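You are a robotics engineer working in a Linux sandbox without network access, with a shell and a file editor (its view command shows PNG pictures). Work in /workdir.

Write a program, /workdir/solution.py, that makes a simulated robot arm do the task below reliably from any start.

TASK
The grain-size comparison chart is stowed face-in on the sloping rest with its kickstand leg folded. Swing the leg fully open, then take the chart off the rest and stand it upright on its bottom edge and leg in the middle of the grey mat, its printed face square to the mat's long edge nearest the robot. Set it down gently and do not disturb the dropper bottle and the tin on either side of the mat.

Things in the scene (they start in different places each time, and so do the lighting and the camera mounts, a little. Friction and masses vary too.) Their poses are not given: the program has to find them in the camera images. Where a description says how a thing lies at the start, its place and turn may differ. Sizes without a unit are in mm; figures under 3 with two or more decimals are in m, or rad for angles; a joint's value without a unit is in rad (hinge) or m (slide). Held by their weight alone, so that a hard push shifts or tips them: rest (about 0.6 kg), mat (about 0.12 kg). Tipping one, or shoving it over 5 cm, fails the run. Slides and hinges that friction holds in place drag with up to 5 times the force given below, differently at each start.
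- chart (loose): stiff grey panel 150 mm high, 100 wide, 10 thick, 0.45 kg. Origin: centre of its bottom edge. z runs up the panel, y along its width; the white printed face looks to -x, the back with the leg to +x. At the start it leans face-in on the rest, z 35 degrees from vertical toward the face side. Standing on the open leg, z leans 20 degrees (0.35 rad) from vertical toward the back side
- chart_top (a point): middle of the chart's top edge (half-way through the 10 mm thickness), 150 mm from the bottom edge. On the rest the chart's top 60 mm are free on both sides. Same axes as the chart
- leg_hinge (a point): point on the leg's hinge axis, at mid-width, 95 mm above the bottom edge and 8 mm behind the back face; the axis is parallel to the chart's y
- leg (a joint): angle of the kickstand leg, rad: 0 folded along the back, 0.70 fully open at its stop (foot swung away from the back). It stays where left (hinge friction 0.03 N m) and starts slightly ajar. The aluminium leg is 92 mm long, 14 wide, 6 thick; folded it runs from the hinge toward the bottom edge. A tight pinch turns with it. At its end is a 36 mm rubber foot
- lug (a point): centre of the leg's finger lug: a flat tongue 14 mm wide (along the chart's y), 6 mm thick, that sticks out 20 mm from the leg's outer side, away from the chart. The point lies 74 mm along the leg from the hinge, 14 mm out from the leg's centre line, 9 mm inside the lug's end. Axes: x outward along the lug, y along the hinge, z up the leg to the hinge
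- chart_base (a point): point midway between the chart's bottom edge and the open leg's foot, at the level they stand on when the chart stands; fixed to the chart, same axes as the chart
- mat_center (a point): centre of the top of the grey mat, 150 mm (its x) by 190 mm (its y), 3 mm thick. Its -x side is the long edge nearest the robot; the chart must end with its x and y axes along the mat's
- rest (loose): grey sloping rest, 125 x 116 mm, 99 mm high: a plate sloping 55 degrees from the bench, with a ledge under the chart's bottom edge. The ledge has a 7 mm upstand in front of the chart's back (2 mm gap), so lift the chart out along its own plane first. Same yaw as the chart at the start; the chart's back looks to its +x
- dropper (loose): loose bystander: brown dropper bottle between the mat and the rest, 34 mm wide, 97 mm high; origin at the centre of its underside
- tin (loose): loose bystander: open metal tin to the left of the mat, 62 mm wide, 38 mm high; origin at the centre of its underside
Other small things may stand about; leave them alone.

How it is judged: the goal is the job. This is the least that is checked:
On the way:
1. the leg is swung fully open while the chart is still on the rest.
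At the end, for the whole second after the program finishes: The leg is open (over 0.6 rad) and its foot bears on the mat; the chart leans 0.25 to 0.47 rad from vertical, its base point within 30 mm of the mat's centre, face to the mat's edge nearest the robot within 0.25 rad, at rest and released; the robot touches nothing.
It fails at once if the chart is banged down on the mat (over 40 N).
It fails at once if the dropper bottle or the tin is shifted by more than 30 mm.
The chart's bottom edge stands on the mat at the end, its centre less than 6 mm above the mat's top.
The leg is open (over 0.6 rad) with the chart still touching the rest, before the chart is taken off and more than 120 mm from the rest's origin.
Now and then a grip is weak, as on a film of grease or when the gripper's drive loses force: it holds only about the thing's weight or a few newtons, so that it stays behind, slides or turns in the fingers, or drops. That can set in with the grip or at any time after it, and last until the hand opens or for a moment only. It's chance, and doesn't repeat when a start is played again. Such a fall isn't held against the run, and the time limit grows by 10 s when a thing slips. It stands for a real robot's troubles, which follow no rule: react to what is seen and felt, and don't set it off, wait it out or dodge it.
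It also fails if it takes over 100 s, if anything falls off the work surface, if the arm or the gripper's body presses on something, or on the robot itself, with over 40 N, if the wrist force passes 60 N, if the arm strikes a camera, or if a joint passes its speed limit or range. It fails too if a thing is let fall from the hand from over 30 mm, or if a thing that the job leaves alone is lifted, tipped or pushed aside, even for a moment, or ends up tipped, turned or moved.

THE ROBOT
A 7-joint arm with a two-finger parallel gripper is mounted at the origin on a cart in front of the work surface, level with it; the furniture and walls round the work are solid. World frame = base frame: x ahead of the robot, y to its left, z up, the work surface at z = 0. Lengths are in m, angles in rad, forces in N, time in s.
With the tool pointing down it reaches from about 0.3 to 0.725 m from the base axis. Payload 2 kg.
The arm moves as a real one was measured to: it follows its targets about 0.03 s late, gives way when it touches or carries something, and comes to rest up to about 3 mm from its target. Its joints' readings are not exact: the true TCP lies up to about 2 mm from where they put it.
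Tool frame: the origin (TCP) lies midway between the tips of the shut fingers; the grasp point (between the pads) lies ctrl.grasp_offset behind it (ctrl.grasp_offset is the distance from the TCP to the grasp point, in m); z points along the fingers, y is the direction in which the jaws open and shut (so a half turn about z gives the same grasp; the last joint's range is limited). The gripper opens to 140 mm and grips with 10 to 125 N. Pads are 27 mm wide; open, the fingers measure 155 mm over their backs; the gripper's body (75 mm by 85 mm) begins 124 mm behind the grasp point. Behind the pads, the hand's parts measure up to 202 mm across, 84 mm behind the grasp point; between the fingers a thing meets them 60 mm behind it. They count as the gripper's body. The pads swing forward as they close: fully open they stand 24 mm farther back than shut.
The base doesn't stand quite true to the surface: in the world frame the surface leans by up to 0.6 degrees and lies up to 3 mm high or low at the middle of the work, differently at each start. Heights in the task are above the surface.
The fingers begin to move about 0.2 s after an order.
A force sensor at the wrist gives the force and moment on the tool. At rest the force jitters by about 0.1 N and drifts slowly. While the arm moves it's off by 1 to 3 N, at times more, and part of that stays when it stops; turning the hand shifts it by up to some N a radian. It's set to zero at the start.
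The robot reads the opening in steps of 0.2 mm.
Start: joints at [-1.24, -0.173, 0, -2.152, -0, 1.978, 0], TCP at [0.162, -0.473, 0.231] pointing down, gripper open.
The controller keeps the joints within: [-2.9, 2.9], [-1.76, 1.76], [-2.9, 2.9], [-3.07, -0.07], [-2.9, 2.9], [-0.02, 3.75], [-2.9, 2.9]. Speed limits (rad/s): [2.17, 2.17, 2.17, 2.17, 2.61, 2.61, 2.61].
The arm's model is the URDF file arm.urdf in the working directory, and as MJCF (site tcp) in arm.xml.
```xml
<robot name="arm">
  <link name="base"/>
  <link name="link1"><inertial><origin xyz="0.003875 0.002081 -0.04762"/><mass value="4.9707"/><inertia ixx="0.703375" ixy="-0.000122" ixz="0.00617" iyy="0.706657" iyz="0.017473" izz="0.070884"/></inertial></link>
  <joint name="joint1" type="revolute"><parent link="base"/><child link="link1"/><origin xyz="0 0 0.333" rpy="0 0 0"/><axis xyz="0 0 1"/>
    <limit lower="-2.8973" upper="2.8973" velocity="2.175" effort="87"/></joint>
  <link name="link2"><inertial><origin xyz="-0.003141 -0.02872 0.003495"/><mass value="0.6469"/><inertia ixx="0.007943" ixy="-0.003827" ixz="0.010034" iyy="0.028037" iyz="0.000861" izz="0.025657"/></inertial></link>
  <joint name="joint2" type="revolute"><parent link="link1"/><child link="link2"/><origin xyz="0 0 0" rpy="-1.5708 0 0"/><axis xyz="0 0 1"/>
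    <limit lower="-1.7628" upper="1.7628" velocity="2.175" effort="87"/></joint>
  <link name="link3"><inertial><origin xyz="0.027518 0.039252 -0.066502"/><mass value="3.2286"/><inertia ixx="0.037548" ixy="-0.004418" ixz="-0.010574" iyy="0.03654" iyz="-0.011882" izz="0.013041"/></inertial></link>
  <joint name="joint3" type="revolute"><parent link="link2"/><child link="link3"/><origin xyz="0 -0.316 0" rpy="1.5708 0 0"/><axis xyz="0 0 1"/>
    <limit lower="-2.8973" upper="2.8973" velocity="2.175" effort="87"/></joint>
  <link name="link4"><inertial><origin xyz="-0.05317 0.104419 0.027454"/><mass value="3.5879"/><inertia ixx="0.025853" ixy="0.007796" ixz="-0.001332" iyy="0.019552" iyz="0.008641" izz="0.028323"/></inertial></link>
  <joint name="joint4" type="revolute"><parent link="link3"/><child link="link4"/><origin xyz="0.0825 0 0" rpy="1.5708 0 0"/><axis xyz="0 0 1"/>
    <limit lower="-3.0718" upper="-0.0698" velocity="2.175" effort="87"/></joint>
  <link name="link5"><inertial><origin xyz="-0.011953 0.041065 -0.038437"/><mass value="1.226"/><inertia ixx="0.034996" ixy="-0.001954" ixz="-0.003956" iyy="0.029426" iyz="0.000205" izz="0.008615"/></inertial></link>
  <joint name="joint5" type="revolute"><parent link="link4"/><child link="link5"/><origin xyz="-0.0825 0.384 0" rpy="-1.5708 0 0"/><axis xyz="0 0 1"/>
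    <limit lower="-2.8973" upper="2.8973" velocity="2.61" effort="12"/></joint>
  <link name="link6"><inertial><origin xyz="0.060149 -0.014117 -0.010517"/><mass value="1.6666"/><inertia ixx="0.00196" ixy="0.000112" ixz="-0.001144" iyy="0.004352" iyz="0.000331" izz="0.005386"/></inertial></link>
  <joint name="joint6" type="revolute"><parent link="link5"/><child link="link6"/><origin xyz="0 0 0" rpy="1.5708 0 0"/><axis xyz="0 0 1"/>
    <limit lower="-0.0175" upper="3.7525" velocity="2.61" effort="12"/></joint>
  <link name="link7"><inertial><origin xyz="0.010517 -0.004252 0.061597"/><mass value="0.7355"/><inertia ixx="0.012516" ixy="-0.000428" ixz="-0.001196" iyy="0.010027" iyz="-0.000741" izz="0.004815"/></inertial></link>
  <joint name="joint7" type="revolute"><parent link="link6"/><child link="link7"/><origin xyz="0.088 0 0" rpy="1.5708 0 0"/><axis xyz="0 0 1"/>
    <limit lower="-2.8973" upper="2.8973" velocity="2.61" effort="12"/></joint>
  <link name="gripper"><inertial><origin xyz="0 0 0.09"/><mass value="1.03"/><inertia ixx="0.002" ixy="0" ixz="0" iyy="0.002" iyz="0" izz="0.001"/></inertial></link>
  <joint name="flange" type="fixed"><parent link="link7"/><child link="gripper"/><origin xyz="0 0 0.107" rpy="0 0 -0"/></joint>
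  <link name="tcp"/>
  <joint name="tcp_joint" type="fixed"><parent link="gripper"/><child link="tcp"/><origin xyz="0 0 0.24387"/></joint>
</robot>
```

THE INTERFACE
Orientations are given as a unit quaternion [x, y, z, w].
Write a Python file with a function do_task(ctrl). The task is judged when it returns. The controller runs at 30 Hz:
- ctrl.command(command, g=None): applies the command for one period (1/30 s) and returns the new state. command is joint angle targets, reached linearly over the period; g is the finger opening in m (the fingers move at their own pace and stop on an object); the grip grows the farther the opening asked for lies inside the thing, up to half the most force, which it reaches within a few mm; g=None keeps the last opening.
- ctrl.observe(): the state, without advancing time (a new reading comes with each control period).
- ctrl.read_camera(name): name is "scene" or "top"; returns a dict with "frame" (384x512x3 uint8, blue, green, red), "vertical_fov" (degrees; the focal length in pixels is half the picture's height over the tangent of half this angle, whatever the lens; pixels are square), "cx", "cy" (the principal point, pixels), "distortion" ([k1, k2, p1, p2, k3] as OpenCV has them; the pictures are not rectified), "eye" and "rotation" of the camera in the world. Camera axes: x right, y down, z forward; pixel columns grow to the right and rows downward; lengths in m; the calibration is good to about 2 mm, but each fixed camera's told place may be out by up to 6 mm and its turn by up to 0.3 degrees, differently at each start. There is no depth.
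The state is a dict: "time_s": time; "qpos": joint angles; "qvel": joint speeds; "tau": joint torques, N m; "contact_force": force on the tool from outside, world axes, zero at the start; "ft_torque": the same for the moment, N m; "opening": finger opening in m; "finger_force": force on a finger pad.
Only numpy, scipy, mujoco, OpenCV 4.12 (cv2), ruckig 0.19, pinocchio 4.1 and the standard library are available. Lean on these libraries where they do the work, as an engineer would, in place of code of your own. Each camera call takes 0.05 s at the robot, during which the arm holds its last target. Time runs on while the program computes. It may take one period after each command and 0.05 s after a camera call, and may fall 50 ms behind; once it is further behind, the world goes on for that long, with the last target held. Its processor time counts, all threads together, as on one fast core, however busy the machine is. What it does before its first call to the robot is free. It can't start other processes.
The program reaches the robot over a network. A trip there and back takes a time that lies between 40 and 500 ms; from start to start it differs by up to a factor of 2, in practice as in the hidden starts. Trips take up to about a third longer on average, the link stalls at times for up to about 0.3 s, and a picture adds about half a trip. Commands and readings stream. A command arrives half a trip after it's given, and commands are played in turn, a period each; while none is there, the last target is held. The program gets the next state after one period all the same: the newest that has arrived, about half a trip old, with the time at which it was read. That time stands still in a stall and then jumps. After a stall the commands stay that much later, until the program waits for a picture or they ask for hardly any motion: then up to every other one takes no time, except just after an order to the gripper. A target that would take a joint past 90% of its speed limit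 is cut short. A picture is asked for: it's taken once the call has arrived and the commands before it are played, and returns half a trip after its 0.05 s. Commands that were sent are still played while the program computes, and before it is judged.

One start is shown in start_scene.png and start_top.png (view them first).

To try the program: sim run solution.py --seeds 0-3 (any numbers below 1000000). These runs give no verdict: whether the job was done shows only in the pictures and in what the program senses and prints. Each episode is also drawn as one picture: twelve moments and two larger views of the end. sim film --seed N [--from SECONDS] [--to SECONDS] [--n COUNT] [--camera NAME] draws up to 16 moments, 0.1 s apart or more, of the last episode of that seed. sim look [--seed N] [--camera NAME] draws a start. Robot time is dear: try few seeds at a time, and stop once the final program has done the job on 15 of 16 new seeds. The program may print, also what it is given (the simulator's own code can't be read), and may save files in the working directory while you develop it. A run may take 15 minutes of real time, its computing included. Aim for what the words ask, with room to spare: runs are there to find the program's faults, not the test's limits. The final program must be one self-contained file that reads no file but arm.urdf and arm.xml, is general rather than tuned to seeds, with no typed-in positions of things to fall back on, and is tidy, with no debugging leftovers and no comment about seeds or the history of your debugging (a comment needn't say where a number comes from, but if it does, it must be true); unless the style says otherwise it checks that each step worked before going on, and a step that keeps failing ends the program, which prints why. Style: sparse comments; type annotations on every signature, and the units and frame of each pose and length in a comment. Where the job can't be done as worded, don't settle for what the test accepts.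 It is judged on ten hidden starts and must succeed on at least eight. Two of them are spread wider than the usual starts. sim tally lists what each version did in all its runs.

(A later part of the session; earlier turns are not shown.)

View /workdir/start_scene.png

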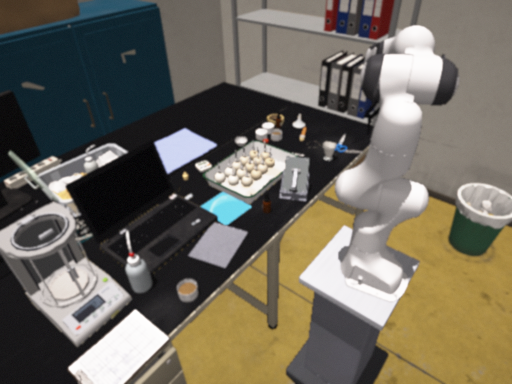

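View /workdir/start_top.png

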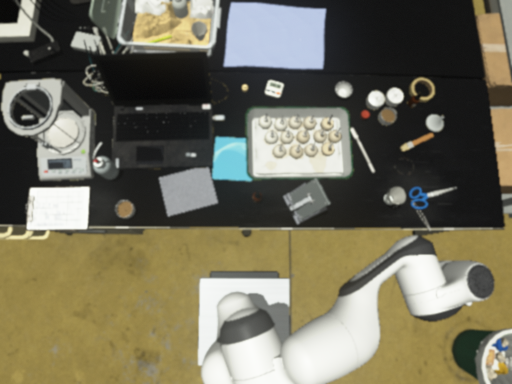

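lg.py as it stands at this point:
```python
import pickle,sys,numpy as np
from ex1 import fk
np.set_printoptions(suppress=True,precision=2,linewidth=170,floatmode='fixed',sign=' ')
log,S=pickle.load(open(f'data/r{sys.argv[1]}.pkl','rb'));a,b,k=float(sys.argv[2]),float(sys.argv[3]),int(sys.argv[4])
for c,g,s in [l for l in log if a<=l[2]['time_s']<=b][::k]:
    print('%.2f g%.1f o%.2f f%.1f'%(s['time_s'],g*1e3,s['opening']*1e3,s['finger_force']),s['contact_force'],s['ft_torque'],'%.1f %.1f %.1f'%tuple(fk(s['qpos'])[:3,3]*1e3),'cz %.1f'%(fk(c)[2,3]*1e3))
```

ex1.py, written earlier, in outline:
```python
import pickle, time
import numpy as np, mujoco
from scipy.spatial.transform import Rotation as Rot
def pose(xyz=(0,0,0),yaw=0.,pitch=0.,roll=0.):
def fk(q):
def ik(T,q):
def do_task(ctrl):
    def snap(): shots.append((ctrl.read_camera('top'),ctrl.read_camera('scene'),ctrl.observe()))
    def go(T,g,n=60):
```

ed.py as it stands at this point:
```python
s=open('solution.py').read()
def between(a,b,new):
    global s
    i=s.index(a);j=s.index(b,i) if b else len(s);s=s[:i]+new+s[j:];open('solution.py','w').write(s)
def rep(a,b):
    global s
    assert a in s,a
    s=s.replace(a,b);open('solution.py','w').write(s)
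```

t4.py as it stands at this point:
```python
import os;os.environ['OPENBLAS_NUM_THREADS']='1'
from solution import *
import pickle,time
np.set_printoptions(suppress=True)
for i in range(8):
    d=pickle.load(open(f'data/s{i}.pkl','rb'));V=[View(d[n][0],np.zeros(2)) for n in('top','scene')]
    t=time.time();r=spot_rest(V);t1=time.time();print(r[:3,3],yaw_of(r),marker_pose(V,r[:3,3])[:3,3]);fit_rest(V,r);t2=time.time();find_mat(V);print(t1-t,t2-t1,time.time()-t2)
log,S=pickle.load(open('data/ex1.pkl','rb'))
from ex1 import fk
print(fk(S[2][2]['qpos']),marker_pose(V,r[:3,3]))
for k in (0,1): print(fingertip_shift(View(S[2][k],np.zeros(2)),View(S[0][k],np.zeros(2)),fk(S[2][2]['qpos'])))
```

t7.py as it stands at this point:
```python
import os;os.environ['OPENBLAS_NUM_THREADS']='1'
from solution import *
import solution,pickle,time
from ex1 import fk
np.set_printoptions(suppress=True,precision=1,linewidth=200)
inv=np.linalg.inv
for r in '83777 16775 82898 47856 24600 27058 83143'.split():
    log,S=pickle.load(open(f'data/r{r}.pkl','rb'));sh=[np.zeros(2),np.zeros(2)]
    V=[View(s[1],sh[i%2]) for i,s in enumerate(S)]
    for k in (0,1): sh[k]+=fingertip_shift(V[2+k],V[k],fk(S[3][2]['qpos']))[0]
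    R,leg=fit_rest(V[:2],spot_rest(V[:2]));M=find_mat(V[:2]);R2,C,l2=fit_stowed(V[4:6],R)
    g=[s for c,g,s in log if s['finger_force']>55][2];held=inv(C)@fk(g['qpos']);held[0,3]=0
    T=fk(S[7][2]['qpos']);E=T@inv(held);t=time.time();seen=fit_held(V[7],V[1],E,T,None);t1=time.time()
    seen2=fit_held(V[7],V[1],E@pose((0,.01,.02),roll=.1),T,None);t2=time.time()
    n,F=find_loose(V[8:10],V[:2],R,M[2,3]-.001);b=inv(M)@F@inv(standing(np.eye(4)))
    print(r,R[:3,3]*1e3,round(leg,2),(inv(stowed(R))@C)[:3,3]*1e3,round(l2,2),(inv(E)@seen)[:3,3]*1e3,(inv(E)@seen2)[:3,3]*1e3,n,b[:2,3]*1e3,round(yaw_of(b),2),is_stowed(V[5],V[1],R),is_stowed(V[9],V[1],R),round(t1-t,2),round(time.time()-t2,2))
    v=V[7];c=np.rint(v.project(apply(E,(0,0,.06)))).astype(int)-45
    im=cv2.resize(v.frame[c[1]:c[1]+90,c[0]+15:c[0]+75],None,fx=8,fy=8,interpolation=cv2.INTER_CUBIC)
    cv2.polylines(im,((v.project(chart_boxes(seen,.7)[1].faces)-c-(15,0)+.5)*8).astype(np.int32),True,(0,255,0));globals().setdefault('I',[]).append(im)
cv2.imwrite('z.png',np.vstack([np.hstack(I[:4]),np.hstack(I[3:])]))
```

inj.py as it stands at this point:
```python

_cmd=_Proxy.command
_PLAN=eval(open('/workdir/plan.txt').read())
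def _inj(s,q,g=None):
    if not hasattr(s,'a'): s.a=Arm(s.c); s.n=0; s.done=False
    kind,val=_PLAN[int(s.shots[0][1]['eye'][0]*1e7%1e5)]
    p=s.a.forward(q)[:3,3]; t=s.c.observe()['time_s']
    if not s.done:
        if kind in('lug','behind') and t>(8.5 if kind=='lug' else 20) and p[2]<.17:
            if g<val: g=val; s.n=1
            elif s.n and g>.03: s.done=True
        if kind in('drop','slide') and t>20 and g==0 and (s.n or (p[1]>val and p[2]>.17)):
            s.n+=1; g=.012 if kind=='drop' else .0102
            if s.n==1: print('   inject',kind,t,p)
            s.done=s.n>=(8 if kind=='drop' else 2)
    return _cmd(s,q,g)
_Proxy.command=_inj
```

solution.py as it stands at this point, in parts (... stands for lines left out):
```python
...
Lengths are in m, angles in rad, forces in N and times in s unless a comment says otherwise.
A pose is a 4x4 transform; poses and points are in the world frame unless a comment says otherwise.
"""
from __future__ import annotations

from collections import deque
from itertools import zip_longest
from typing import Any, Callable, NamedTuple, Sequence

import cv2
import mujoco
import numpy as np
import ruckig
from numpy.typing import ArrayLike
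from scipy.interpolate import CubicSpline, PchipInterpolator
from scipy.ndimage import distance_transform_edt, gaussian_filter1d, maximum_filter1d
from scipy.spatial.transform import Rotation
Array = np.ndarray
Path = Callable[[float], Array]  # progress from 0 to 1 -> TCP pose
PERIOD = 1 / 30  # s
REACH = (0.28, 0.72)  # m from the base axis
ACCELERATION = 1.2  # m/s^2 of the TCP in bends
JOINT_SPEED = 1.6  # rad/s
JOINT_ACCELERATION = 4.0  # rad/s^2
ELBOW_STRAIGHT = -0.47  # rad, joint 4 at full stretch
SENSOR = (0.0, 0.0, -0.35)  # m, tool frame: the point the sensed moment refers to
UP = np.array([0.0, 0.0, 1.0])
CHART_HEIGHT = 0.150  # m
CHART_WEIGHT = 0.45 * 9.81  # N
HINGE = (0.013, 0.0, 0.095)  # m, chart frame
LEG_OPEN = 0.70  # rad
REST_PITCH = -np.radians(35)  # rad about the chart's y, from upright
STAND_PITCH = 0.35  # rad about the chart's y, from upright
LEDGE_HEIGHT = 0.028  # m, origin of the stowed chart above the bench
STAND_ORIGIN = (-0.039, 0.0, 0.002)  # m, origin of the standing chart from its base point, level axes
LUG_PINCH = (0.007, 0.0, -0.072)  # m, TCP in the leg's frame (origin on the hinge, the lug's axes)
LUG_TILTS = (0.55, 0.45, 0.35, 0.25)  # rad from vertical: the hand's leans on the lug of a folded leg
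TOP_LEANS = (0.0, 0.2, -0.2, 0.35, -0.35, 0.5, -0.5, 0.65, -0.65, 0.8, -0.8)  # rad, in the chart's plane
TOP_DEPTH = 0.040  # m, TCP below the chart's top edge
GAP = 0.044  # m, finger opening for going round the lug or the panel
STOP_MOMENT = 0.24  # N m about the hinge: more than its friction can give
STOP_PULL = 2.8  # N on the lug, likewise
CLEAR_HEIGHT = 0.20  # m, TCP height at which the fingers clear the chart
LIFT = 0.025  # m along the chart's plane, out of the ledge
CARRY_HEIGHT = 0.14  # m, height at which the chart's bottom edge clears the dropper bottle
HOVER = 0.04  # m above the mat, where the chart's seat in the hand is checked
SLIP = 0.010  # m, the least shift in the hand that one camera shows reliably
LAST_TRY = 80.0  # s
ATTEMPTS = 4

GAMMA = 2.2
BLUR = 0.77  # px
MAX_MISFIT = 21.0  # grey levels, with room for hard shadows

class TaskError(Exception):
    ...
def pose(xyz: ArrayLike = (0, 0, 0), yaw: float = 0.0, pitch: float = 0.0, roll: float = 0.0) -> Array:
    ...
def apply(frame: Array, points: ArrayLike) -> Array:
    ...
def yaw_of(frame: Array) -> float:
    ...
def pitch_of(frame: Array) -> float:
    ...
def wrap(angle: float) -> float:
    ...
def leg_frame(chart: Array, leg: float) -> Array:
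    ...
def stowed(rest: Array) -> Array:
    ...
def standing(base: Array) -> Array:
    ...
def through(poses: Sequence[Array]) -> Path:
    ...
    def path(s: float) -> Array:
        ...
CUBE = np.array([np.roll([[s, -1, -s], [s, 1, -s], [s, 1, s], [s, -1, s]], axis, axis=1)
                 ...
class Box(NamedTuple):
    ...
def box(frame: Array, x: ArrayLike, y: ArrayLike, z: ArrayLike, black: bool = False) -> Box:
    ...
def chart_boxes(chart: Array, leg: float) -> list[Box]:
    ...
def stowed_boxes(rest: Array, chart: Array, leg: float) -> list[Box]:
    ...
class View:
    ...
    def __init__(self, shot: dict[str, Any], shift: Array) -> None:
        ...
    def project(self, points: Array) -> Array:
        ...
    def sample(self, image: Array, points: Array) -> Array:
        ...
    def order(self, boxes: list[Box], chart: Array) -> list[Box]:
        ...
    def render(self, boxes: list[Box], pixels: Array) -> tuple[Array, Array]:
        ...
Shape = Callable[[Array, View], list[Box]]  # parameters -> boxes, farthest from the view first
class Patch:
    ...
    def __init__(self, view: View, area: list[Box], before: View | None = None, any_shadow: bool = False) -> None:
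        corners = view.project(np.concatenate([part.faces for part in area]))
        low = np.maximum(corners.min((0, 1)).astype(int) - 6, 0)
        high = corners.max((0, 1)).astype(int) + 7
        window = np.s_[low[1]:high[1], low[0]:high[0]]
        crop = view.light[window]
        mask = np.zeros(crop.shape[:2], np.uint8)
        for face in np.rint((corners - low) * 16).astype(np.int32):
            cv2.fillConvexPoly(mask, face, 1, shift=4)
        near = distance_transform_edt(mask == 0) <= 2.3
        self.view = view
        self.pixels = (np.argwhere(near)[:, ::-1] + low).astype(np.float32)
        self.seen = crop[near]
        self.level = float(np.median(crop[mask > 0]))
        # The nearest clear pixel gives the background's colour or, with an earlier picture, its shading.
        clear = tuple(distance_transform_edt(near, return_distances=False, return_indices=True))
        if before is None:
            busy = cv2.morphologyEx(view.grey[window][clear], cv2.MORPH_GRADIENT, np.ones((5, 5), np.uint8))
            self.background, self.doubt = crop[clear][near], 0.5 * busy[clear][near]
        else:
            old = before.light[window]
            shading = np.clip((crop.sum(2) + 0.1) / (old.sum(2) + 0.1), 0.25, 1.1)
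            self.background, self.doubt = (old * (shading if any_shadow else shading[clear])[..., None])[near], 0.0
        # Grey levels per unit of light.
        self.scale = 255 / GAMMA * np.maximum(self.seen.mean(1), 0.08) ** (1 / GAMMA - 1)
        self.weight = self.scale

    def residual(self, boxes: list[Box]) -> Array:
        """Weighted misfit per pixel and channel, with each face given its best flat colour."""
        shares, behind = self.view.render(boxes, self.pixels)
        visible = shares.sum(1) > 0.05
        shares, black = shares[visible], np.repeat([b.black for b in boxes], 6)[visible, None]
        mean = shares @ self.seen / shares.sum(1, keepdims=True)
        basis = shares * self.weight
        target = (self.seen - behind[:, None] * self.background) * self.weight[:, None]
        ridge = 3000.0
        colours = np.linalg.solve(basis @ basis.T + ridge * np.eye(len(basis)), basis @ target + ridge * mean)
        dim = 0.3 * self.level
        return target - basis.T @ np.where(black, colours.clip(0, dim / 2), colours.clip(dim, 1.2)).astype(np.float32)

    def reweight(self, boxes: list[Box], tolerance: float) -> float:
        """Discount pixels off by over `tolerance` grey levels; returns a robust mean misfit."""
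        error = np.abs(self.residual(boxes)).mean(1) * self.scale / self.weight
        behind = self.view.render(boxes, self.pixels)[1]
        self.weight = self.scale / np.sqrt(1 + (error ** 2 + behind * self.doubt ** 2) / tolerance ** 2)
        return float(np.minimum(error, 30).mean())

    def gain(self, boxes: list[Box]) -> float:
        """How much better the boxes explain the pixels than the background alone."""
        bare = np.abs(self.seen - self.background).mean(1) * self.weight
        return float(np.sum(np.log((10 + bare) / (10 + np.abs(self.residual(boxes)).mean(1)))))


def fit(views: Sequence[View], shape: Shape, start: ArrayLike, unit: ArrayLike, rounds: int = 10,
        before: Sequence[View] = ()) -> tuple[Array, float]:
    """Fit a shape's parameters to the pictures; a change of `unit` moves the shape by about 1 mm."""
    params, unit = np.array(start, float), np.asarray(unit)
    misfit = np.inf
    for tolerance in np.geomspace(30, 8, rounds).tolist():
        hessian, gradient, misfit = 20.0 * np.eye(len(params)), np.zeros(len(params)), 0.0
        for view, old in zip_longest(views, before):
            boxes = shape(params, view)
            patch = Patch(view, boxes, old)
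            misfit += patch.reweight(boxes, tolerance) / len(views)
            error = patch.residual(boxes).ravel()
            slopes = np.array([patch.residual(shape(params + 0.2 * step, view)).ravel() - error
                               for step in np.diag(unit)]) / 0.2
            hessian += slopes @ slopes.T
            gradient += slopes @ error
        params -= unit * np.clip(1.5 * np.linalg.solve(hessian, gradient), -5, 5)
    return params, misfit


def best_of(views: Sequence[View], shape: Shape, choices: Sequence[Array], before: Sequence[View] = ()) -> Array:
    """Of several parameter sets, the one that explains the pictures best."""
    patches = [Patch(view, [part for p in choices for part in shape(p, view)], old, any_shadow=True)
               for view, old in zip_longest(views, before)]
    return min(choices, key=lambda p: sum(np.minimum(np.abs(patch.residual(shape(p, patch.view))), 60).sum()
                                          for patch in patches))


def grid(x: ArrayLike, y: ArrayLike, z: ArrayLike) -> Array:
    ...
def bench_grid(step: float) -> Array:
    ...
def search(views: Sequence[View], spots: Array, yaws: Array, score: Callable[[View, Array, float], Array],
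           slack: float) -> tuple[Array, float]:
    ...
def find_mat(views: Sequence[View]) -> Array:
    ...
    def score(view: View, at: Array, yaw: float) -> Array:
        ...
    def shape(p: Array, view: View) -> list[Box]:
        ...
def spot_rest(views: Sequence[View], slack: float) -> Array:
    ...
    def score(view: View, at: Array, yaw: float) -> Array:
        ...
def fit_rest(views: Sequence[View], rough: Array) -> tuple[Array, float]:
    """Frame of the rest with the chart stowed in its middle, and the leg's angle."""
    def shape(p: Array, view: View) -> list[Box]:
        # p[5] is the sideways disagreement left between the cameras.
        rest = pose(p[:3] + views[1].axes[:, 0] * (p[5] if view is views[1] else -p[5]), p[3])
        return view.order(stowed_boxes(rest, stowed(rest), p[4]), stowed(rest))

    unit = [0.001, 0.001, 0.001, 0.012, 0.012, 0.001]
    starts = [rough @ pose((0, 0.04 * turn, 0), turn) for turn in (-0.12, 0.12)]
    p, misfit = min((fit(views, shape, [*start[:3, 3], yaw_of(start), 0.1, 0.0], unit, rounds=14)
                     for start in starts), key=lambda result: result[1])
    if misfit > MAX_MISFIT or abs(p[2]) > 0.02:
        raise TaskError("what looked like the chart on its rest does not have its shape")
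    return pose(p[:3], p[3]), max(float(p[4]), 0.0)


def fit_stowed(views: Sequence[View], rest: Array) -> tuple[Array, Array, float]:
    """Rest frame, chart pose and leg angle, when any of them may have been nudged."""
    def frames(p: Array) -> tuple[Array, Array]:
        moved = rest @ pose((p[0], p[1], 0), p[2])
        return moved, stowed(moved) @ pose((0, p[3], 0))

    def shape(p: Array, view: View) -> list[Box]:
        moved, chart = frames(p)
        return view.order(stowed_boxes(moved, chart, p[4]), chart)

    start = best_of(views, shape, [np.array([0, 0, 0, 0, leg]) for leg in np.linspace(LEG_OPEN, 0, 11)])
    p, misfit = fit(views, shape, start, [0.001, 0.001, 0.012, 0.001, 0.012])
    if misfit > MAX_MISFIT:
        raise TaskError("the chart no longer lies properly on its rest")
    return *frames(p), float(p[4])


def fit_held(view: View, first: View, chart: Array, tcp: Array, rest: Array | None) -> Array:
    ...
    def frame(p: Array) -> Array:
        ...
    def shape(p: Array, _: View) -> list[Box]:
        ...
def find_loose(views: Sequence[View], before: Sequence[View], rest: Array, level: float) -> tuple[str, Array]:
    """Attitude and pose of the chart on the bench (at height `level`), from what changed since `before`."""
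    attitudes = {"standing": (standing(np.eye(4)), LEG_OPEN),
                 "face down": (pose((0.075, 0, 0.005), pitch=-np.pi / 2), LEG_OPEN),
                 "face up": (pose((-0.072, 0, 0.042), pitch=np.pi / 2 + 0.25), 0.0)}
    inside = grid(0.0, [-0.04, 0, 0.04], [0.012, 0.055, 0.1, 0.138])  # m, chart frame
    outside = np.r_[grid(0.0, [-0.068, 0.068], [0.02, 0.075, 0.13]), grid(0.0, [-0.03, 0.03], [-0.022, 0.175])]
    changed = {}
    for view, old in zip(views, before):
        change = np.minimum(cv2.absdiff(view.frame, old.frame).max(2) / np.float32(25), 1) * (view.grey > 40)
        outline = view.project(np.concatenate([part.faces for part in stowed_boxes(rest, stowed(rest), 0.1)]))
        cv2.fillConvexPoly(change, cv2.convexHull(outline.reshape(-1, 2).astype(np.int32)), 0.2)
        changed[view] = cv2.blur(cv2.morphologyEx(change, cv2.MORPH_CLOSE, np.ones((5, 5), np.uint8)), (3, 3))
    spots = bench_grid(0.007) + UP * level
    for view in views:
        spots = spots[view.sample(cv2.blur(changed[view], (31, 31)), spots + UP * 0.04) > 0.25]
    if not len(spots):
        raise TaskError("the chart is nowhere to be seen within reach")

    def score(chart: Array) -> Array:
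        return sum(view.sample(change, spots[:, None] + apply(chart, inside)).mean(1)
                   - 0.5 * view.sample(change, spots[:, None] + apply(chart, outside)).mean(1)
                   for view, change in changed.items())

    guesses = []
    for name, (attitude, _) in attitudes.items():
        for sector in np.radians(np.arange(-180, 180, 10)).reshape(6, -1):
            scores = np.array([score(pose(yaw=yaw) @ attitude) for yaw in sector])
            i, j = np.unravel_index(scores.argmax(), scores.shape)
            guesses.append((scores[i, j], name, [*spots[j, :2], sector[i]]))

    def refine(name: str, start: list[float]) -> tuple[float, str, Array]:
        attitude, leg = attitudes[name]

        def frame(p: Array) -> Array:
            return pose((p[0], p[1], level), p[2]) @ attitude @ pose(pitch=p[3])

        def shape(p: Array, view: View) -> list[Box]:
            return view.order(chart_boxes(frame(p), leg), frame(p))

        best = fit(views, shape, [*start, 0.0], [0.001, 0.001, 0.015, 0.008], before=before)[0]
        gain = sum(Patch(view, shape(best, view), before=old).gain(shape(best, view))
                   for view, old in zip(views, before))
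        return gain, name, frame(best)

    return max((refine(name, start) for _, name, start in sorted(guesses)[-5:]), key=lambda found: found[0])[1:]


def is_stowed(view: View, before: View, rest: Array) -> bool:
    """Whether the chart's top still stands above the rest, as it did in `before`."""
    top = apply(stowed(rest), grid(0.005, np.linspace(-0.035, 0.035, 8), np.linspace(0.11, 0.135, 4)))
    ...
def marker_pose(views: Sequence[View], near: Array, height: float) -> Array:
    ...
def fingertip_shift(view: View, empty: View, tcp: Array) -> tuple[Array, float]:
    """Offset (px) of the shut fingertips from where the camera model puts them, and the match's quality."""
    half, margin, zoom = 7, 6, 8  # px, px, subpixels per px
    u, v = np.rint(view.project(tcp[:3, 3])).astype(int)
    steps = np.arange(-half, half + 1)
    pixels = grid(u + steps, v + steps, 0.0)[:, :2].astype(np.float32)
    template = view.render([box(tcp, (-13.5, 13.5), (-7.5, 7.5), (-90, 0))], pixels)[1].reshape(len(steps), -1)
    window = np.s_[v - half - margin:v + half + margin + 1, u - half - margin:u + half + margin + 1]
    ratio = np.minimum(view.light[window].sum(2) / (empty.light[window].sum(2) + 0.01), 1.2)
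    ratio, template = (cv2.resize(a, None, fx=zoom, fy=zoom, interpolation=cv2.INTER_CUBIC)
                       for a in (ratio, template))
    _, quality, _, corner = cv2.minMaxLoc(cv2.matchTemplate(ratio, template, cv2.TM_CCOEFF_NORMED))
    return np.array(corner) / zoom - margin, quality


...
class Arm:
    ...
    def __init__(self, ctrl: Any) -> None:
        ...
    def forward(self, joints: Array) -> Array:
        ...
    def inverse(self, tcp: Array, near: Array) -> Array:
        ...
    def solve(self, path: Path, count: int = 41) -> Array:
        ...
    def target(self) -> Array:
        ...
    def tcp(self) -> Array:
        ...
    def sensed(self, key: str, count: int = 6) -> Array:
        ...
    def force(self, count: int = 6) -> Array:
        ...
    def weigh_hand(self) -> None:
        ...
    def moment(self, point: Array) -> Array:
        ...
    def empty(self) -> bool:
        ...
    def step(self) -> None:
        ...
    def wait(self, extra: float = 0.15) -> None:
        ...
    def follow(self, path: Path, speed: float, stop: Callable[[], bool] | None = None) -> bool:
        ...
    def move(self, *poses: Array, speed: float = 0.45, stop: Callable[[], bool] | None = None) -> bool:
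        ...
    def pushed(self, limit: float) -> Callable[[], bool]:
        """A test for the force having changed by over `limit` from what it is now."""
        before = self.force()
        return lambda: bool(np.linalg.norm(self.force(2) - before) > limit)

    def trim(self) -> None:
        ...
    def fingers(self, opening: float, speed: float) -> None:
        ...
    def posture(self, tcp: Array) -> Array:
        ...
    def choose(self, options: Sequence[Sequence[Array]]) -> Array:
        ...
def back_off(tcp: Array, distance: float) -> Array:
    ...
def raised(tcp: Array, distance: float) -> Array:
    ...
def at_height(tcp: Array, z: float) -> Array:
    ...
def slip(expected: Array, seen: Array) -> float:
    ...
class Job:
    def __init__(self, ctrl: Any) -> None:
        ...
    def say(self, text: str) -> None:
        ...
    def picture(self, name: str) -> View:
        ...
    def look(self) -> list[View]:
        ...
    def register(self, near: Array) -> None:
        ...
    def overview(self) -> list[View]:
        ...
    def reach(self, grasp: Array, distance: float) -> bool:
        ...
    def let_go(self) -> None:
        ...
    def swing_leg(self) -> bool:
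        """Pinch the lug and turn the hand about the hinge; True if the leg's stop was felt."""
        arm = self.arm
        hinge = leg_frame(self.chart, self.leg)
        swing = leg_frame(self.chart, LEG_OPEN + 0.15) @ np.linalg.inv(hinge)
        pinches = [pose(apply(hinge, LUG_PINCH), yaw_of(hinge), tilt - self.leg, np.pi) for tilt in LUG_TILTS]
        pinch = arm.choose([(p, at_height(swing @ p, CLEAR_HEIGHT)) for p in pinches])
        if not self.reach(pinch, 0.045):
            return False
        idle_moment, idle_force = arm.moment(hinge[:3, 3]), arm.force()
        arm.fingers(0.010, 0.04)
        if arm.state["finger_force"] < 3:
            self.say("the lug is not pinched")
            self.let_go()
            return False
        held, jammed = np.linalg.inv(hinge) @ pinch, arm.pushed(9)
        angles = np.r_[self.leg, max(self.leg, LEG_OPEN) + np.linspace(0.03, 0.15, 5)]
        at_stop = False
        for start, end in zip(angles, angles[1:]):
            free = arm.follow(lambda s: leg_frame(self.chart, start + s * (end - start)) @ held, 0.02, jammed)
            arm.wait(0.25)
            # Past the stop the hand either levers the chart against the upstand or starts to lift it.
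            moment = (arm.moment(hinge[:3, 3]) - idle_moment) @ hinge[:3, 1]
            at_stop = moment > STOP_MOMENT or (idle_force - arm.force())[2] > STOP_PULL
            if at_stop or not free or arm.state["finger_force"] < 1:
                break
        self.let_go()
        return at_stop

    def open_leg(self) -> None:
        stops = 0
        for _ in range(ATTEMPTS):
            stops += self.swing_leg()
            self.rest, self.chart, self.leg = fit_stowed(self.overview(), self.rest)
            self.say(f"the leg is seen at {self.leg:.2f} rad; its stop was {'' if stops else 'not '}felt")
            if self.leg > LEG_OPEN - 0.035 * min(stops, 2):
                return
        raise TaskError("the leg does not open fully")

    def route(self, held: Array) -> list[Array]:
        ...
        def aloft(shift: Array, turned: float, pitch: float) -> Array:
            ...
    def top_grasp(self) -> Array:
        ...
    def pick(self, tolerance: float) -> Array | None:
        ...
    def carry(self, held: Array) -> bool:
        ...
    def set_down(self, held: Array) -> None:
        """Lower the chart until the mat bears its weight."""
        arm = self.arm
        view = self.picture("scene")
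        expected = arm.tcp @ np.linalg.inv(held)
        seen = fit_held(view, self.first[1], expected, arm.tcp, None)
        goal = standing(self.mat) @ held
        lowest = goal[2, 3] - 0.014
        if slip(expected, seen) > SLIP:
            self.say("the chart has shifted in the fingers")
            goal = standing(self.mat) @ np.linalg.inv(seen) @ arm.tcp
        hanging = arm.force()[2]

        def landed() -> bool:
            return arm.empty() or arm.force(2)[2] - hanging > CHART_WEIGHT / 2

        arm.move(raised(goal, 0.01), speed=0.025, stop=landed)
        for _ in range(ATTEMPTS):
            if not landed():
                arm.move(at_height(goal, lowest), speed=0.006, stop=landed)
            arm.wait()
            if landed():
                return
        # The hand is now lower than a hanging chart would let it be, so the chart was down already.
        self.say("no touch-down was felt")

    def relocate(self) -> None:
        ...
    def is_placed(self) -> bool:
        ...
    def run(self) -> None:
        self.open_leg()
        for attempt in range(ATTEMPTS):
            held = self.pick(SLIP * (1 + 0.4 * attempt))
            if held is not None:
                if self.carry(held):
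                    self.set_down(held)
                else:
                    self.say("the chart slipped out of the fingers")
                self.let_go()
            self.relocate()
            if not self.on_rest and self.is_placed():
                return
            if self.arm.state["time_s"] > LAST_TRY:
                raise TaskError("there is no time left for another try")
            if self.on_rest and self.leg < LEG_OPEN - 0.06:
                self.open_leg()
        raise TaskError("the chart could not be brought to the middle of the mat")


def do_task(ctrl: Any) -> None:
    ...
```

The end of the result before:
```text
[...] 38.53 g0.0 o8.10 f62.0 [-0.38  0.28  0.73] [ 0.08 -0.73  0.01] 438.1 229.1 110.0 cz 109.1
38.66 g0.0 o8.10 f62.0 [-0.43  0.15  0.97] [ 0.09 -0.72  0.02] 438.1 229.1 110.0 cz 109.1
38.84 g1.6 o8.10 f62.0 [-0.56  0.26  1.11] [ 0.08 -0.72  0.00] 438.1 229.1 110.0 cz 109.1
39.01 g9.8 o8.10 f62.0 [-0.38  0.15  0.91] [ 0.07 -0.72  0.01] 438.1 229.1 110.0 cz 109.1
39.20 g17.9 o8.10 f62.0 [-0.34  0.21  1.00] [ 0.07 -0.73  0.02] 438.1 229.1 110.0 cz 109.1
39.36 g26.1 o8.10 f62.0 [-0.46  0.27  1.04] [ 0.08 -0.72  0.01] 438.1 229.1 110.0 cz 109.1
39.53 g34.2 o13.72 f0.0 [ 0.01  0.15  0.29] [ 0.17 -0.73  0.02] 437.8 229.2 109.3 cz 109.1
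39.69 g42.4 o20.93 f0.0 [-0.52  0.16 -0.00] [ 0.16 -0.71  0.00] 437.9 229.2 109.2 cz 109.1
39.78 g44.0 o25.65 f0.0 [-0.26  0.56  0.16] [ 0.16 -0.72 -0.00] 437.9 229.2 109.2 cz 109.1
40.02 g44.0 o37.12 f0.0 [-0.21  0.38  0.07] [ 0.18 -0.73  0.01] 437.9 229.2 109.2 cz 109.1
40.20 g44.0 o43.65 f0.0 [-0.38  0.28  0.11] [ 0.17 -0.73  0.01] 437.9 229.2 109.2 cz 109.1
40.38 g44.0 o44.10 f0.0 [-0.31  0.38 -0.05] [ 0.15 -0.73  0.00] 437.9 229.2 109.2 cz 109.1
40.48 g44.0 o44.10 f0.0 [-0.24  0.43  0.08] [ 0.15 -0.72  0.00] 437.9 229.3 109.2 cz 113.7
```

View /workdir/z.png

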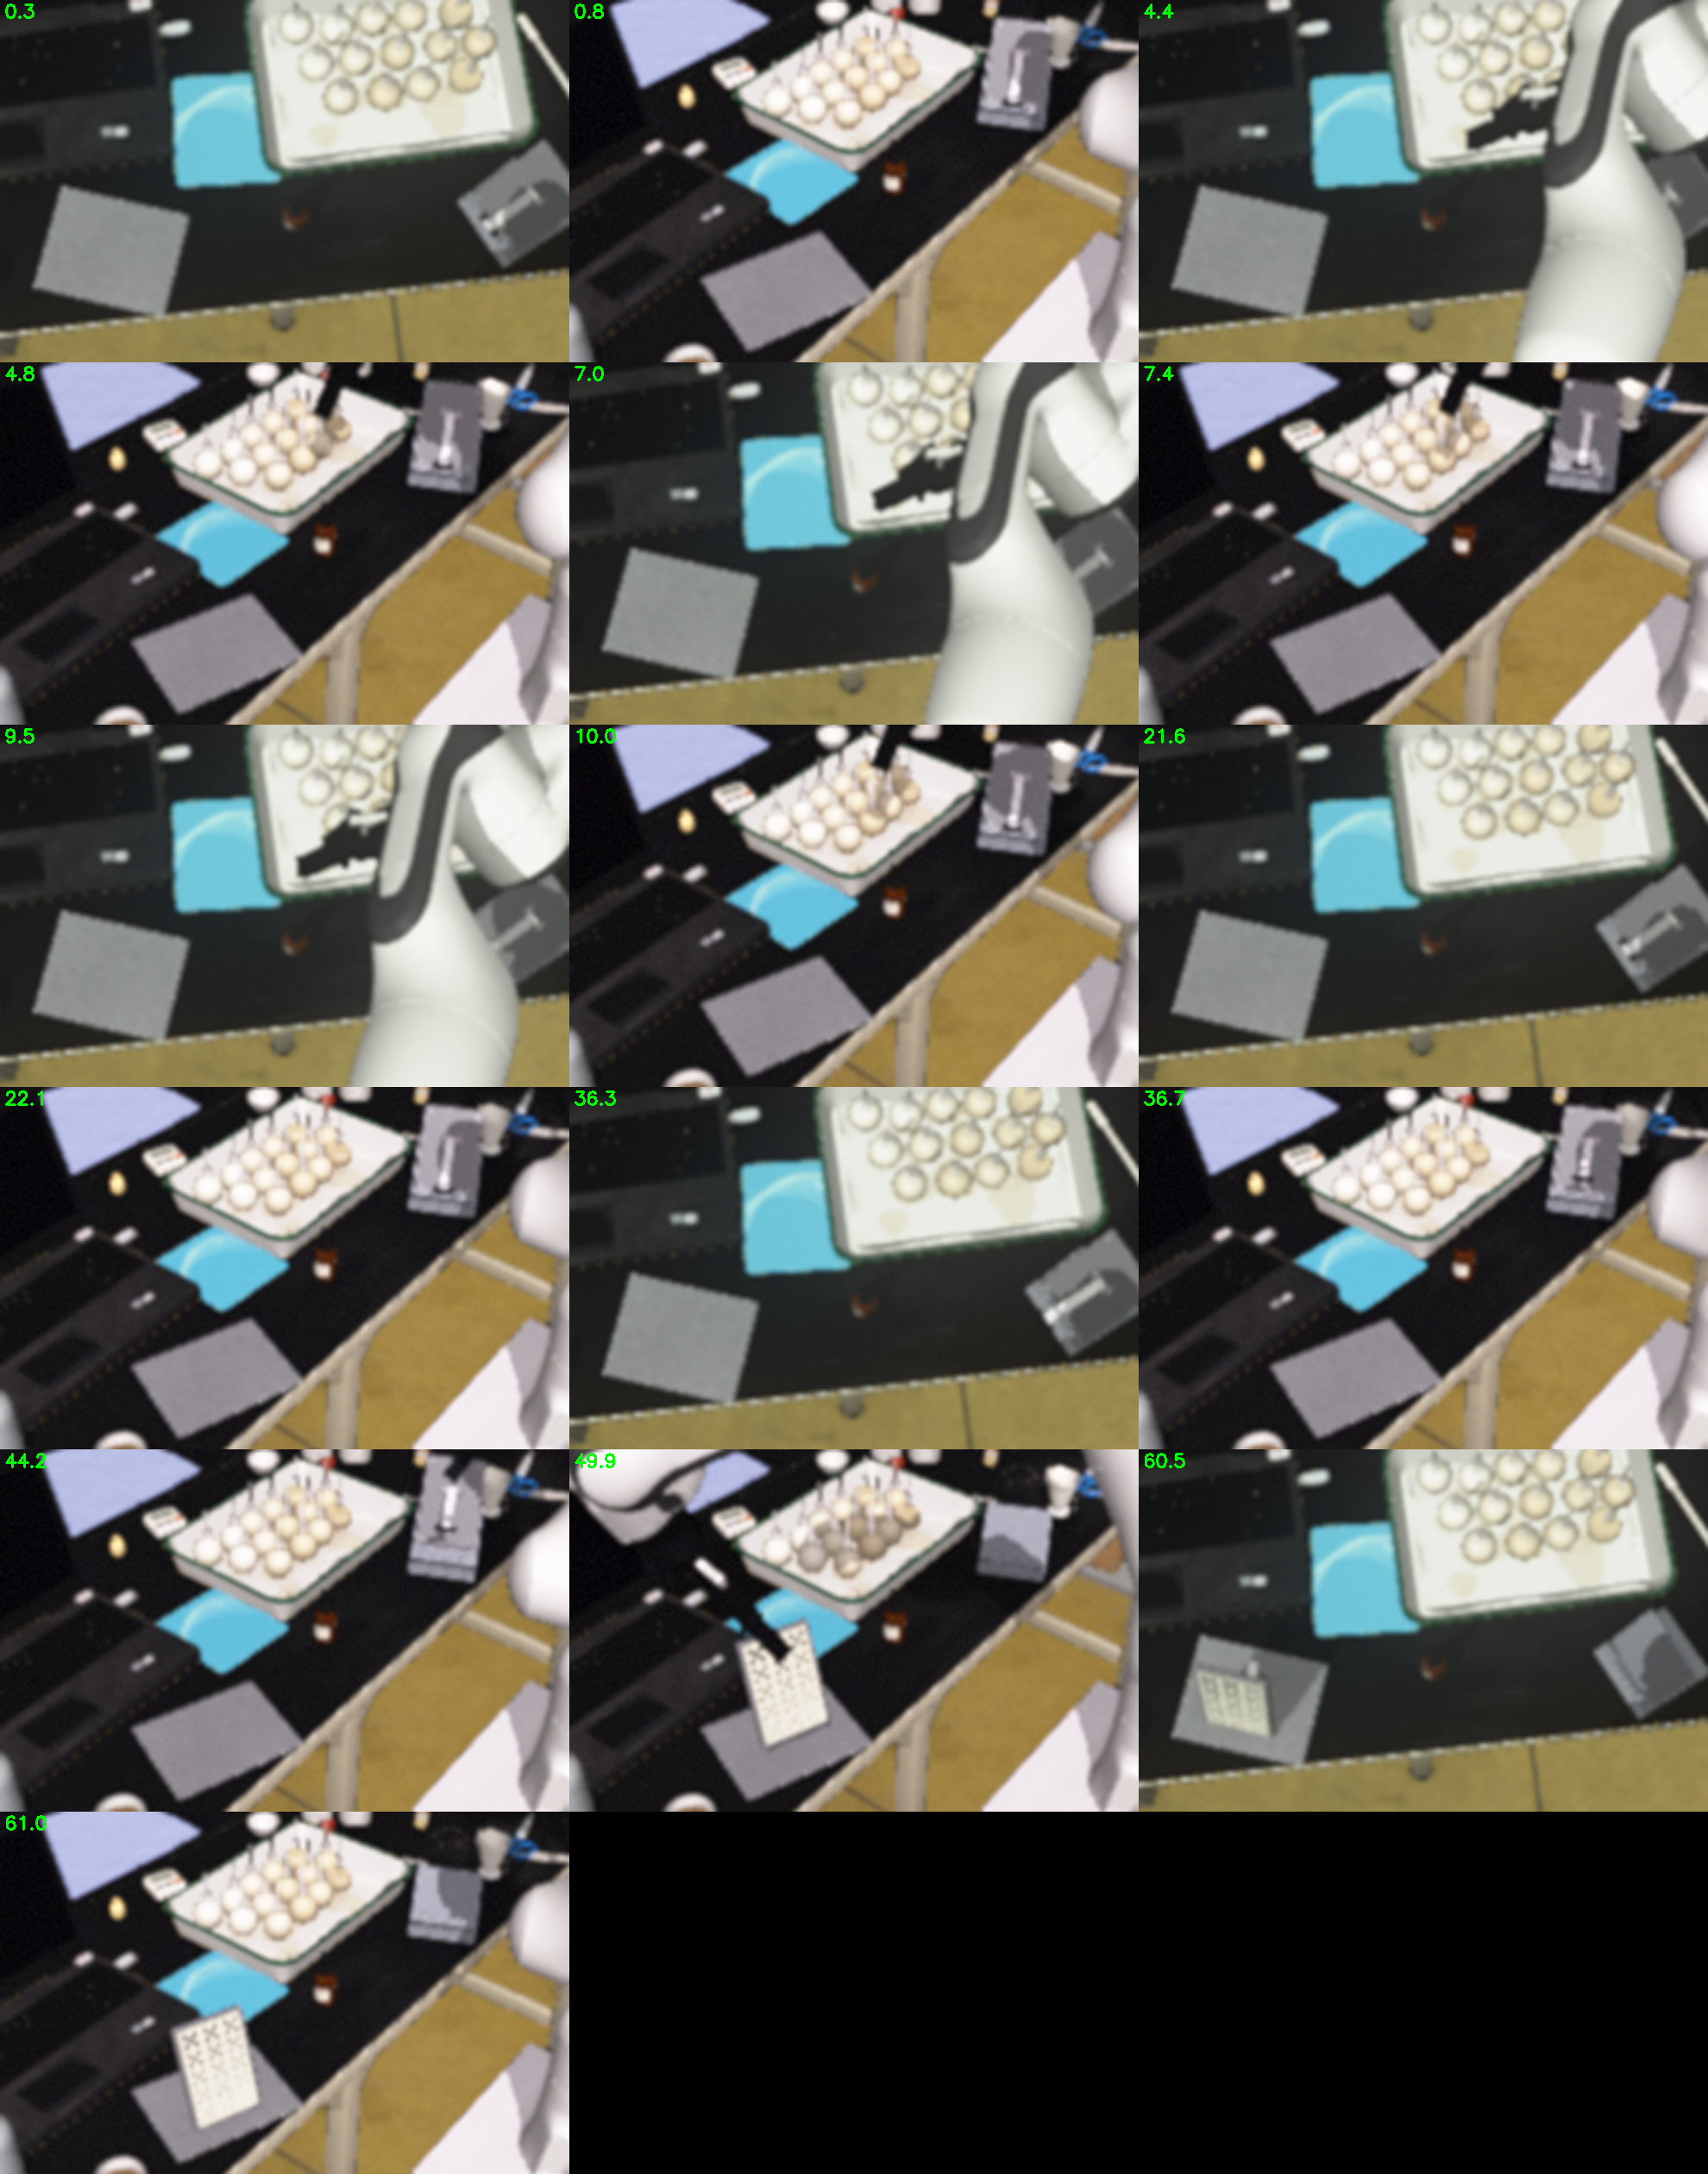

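```bash
cd /workdir; python3 lg.py 61140 30.0 30.9 2; cat > t11.py <<'E'
import os;os.environ['OPENBLAS_NUM_THREADS']='1'
from solution import *
import pickle,glob
from ex1 import fk
np.set_printoptions(suppress=True,precision=1,linewidth=200)
inv=np.linalg.inv
for r in '58425 74144 50245 61140 07704 18661 94746 53672 00237 97499 47856 27058'.split():
    log,S=pickle.load(open(f'data/r{r}.pkl','rb'));sh=[np.zeros(2),np.zeros(2)]
    V=[View(s[1],sh[s[0]=='scene']) for s in S];q=[]
    for k in (0,1): a,b=fingertip_shift(V[2+k],V[k],fk(S[3][2]['qpos']));sh[k]+=a;q.append(round(b,2))
    R,leg=fit_rest(V[:2],spot_rest(V[:2],.003));o=[]
    for j in ((8,10) if r=='58425' else (0,4)):
        R2,C,l=fit_stowed(V[j:j+2],R);o+=[(inv(stowed(R))@C)[:2,3]*1e3,round(l,2)]
    print(r,q,sh[1],R[:3,3]*1e3,round(yaw_of(R),2),round(leg,2),*o)
E
python3 t11.py; cp solution.py /tmp/pre.py; python3 - <<'E'
from ed import *
rep('''    ratio = np.minimum(view.light[window].sum(2) / (empty.light[window].sum(2) + 0.01), 1.2)
    ratio, template = (cv2.resize(a, None,''','''    ratio = view.light[window].sum(2) / (empty.light[window].sum(2) + 0.01)
    # The fingers are far darker than their shadow, which the cap mostly removes.
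    ratio, template = (cv2.resize(np.minimum(a, 0.6), None,''')
rep('> 0.88:','> 0.8:')
rep('''        self.weight = self.scale

''','''        self.weight = self.scale
        self.near, self.grey = near, view.light[window].mean(2)
        self.shaded_face, self.shading = 0, np.float32(1)

    def learn_shadows(self, boxes: list[Box]) -> None:
        """Let the largest face vary in brightness as its inner pixels broadly do."""
        shares = self.view.render(boxes, self.pixels)[0]
        face = int(shares.sum(1).argmax())
        inner = np.zeros_like(self.near)
        inner[self.near] = shares[face] > 0.97
        if inner.any():
            nearest = tuple(distance_transform_edt(~inner, return_distances=False, return_indices=True))
            broad = cv2.morphologyEx(self.grey[nearest], cv2.MORPH_OPEN, np.ones((7, 7), np.uint8))
            self.shaded_face = face
            self.shading = np.clip(broad[self.near] / (np.median(broad[inner]) + np.float32(1e-4)), 0.3, 3)

''')
rep('''        visible = shares.sum(1) > 0.05
''','''        shares[self.shaded_face] *= self.shading
        visible = shares.sum(1) > 0.05
''')
rep('''            misfit += patch.reweight''','''            patch.learn_shadows(boxes)
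            misfit += patch.reweight''')
E
echo; python3 t11.py
```

```text
30.05 g0.0 o8.10 f60.7 [-0.68 -3.37 -8.01] [-2.70  0.08 -0.07] 415.5 -285.2 176.6 cz 238.8
30.13 g0.0 o8.10 f60.9 [ 0.78 -0.65 -6.13] [-2.12  0.07 -0.04] 416.3 -277.8 200.6 cz 245.1
30.13 g0.0 o8.10 f60.9 [ 0.78 -0.65 -6.13] [-2.12  0.07 -0.04] 416.3 -277.8 200.6 cz 247.8
30.13 g0.0 o8.10 f60.9 [ 0.78 -0.65 -6.13] [-2.12  0.07 -0.04] 416.3 -277.8 200.6 cz 248.4
30.28 g0.0 o8.10 f61.0 [ 0.60  1.37  0.11] [-1.00  0.05  0.01] 415.8 -256.3 239.8 cz 248.2
30.32 g0.0 o8.10 f61.1 [ 0.48  4.80  0.59] [-0.61  0.08 -0.05] 415.3 -249.1 245.5 cz 247.7
30.46 g0.0 o8.10 f60.9 [-1.34  1.41 -6.85] [-0.42  0.44  0.12] 411.4 -242.3 240.3 cz 247.0
30.52 g0.0 o8.10 f60.8 [ -2.43 -10.49 -10.97] [-2.58  0.68  0.02] 410.7 -250.2 235.5 cz 246.4
30.55 g0.0 o8.10 f60.7 [ -2.74 -11.66 -11.60] [-3.25  0.64 -0.02] 411.7 -251.7 235.5 cz 245.8
30.59 g0.0 o8.10 f60.8 [ 0.18 -8.37 -8.13] [-2.88  0.22 -0.04] 414.4 -246.3 238.7 cz 245.3
30.72 g0.0 o8.10 f61.3 [ 0.44  4.69 -1.80] [ 1.16 -0.22  0.03] 418.6 -200.1 251.1 cz 244.9
30.77 g0.0 o8.10 f61.3 [ 0.37  7.10 -2.87] [ 1.13 -0.05  0.02] 416.7 -187.1 250.8 cz 244.6
30.82 g0.0 o8.10 f61.2 [-0.60  1.73 -5.43] [ 0.39  0.24 -0.01] 414.1 -179.4 247.0 cz 244.3
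30.86 g0.0 o8.10 f61.1 [-1.70 -0.97 -6.53] [-0.06  0.19 -0.01] 413.5 -176.5 244.4 cz 244.1
58425 [0.99, 0.87] [-1.  1.] [ 401.2 -309.4    0.2] 2.03 0.33 [-0.1 -0. ] -0.06 [2.8 2.1] 0.7
74144 [0.99, 0.97] [-0.6  0.4] [ 455.2 -388.    -1.7] 1.03 0.14 [0.7 0.7] 0.14 [-2.7 -1.4] 0.73
50245 [0.99, 0.99] [-0.2 -0.5] [ 413.4 -401.2    4.2] 1.74 0.26 [-0.  -0.4] 0.22 [0.7 2.2] 0.74
61140 [1.0, 1.0] [ 1.4 -1. ] [ 417.  -209.3    6.7] 1.53 0.14 [0.4 0.1] 0.14 [0.5 1.9] 0.7
07704 [1.0, 0.94] [3.2 1.1] [ 416.5 -275.3    3. ] 1.57 0.17 [ 0.1 -0.1] 0.16 [0.3 0.5] 0.73
18661 [0.99, 1.0] [-1.2  0.6] [417.7 -69.8   5. ] 1.46 0.02 [-0.3  0. ] 0.04 [-0.9  1.9] 0.73
94746 [0.99, 1.0] [-0.9  0.9] [ 402.9 -273.6    1.7] 2.04 0.19 [-0.  0.] 0.19 [-0.3  0.3] 0.73
53672 [1.0, 0.99] [-0.9 -0.6] [ 416.6 -295.    -0.6] 1.68 0.14 [ 0.3 -0.3] 0.14 [0.4 0.9] 0.72
00237 [0.99, 0.99] [0.6 0.8] [ 417.3 -237.6    1.3] 1.33 0.1 [-0.6  0. ] 0.13 [-0.2  0.3] 0.71
97499 [0.99, 0.99] [ 0.4 -0.4] [ 414.6 -187.9    7.9] 1.54 0.12 [ 0.3 -0.7] 0.13 [1.1 2.4] 0.71
47856 [0.99, 0.98] [-1.4 -0.6] [ 451.3 -176.7    4.3] 1.4 0.03 [ 0.2 -0.5] 0.01 [2.2 2.2] 0.7
27058 [1.0, 0.99] [1.1 1.4] [ 431.9 -213.7    0.7] 1.59 0.15 [0.1 0. ] 0.15 [-0.5 -0.1] 0.71

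58425 [0.99, 0.96] [-1.1  1.5] [ 401.1 -310.9   -0.4] 2.02 0.0 [-0.1  0.1] -0.02 [2.8 1.7] 0.73
74144 [0.99, 0.99] [-0.6  0.8] [ 455.  -386.8    1.1] 1.03 0.15 [0.7 1.1] 0.15 [-2.7 -1.2] 0.73
50245 [0.99, 0.98] [-0.2 -0.5] [ 413.6 -401.2    4.1] 1.73 0.24 [-0.  -0.1] 0.23 [0.7 2.4] 0.73
61140 [1.0, 0.99] [ 1.4 -1. ] [ 417.2 -209.5    6.4] 1.53 0.14 [0.3 0.1] 0.15 [0.4 1.9] 0.7
07704 [0.99, 1.0] [3.1 1.5] [ 415.1 -274.8    5.1] 1.57 0.21 [ 0.1 -0.1] 0.21 [-0.  -0.4] 0.73
18661 [0.99, 0.99] [-1.2  0.5] [418.1 -70.1   4.3] 1.47 0.05 [-0.1  0.2] 0.06 [-0.6  2.3] 0.73
94746 [0.99, 1.0] [-0.9  0.9] [ 402.8 -273.3    1.7] 2.04 0.19 [ 0. -0.] 0.19 [-0.3  0.3] 0.75
53672 [0.99, 0.99] [-0.9 -0.6] [ 416.6 -295.1   -0.6] 1.68 0.14 [ 0.2 -0.3] 0.16 [0.4 0.8] 0.73
00237 [0.99, 0.99] [0.8 0.6] [ 417.7 -237.5    0.6] 1.33 0.12 [-0.1  0.7] 0.13 [0.1 1. ] 0.72
97499 [0.99, 0.99] [ 0.4 -0.2] [ 414.6 -187.8    8.4] 1.54 0.12 [ 0.2 -0.6] 0.14 [1.1 2.5] 0.71
47856 [0.99, 0.99] [-1.4 -0.4] [ 451.1 -176.     6. ] 1.4 0.03 [ 0.2 -0.4] 0.02 [2.1 2.4] 0.71
27058 [0.99, 0.99] [1.1 1.5] [ 432.  -213.6    1.1] 1.59 0.15 [0.1 0.2] 0.16 [-0.5 -0. ] 0.71
```

```bash
cd /workdir; python3 - <<'E'
from ed import *
rep('return *frames(p), float(p[4])','return *frames(p), max(float(p[4]), 0.0)')
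rep('0.035 * min(stops, 2)','0.03 * min(stops, 2)')
rep('key=lambda result: result[1]','key=itemgetter(1)');rep('key=lambda found: found[0]','key=itemgetter(0)')
rep('from typing','from operator import itemgetter\nfrom typing')
between('    return min(choices, key=lambda','def grid(','''    costs = [sum(np.minimum(np.abs(patch.residual(shape(p, patch.view))), 60).sum() for patch in patches)
             for p in choices]
    return choices[int(np.argmin(costs))]


''')
rep('''        return lambda: bool(np.linalg.norm(self.force(2) - before) > limit)''','''
        def test() -> bool:
            return bool(np.linalg.norm(self.force(2) - before) > limit)

        return test''')
rep('arm.follow(lambda s: leg_frame(self.chart, start + s * (end - start)) @ held, 0.02, jammed)','arm.follow(leg_arc(self.chart, held, start, end), 0.02, jammed)')
rep('def slip(','''def leg_arc(chart: Array, held: Array, start: float, end: float) -> Path:
    """Path of a TCP fixed at `held` in the leg's frame as the leg turns from `start` to `end`."""
    def path(s: float) -> Array:
        return leg_frame(chart, start + s * (end - start)) @ held

    return path


def slip(''')
rep('self.near, self.grey = near, view.light[window].mean(2)','self.near, self.brightness = near, crop.mean(2)');rep('self.grey[nearest]','self.brightness[nearest]')
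rep('''        # The hand is now lower than a hanging chart would let it be, so the chart was down already.
''','''        # The hand is now lower than a hanging chart would let it be, so the chart is down already.
''')
rep('LAST_TRY = 80.0  # s','LAST_TRY = 80.0  # s, after which a further try would not finish in time')
rep('''            held = self.pick(''','''            # The tolerance grows so that a misleading picture cannot reject a sound grip every time.
            held = self.pick(''')
E
python3 - <<'E'
s=open('/workdir/inj.py').read()
s=s.replace("if kind in('drop','slide') and t>20 and g==0 and (s.n or (p[1]>val and p[2]>.17)):","if kind in('drop','slide','lift') and t>20 and g==0 and (s.n or (p[1]>val and p[2]>(.138 if kind=='lift' else .17))):").replace("else .0102","else .0112").replace("else 2)","else 3 if kind=='lift' else 2)")
open('/workdir/inj.py','w').write(s)
E
echo "{16775:('lift',-1),47856:('slide',0.),24600:('slide',.10)}" > plan.txt; cat solution.py wrap.py inj.py > devinj.py; sim run devinj.py --seeds 2,5,6
```

```text
seed 2: ran (60.52 s, 3.12 s of it while the program computed)
  peaks (forces smoothed over 0.04 s; joint_speed as a share of its limit): {'wrist_N': 10.73, 'joint_speed': 0.75}
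  printed:
     21.3 s: the leg is seen at 0.75 rad; its stop was felt
       inject lift 28.1917 [ 0.4238 -0.3177  0.1381]
     29.4 s: the grip on the chart did not hold
       inhand [ 0.  -1.7  0.6] -0.014
       inhand [0.  3.7 3.8] -0.011
     58.4 s: the chart stands 4 mm from the mat's centre, turned by 0.01 rad and leaning 0.34 rad
    Done: the chart stands on the mat.
    /workdir/data/r16775.pkl
seed 5: ran (44.74 s, 2.4 s of it while the program computed)
  peaks (forces smoothed over 0.04 s; joint_speed as a share of its limit): {'wrist_N': 9.52, 'joint_speed': 0.64}
  printed:
     20.9 s: the leg is seen at 0.70 rad; its stop was felt
       inhand [ 0.  -0.5 -5.3] 0.035
       inject slide 30.475 [0.4324 0.0056 0.2435]
       inhand [  0.    1.4 -20.4] 0.042
     32.7 s: the chart has shifted in the fingers
     42.8 s: the chart stands 3 mm from the mat's centre, turned by 0.04 rad and leaning 0.33 rad
    Done: the chart stands on the mat.
    /workdir/data/r47856.pkl
seed 6: ran (45.48 s, 2.76 s of it while the program computed)
  peaks (forces smoothed over 0.04 s; joint_speed as a share of its limit): {'wrist_N': 8.29, 'joint_speed': 0.64}
  printed:
     21.8 s: the leg is seen at 0.73 rad; its stop was felt
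       inhand [0.  1.5 1. ] 0.006
       inject slide 31.525 [0.4396 0.1063 0.2444]
       inhand [  0.    2.  -17.2] 0.0
     33.5 s: the chart has shifted in the fingers
     43.6 s: the chart stands 0 mm from the mat's centre, turned by 0.02 rad and leaning 0.35 rad
    Done: the chart stands on the mat.
    /workdir/data/r24600.pkl
seed 2 drawn, picture: /workdir/pics/film_51_2.png
seed 5 drawn, picture: /workdir/pics/film_51_5.png
seed 6 drawn, picture: /workdir/pics/film_51_6.png
3 run
```

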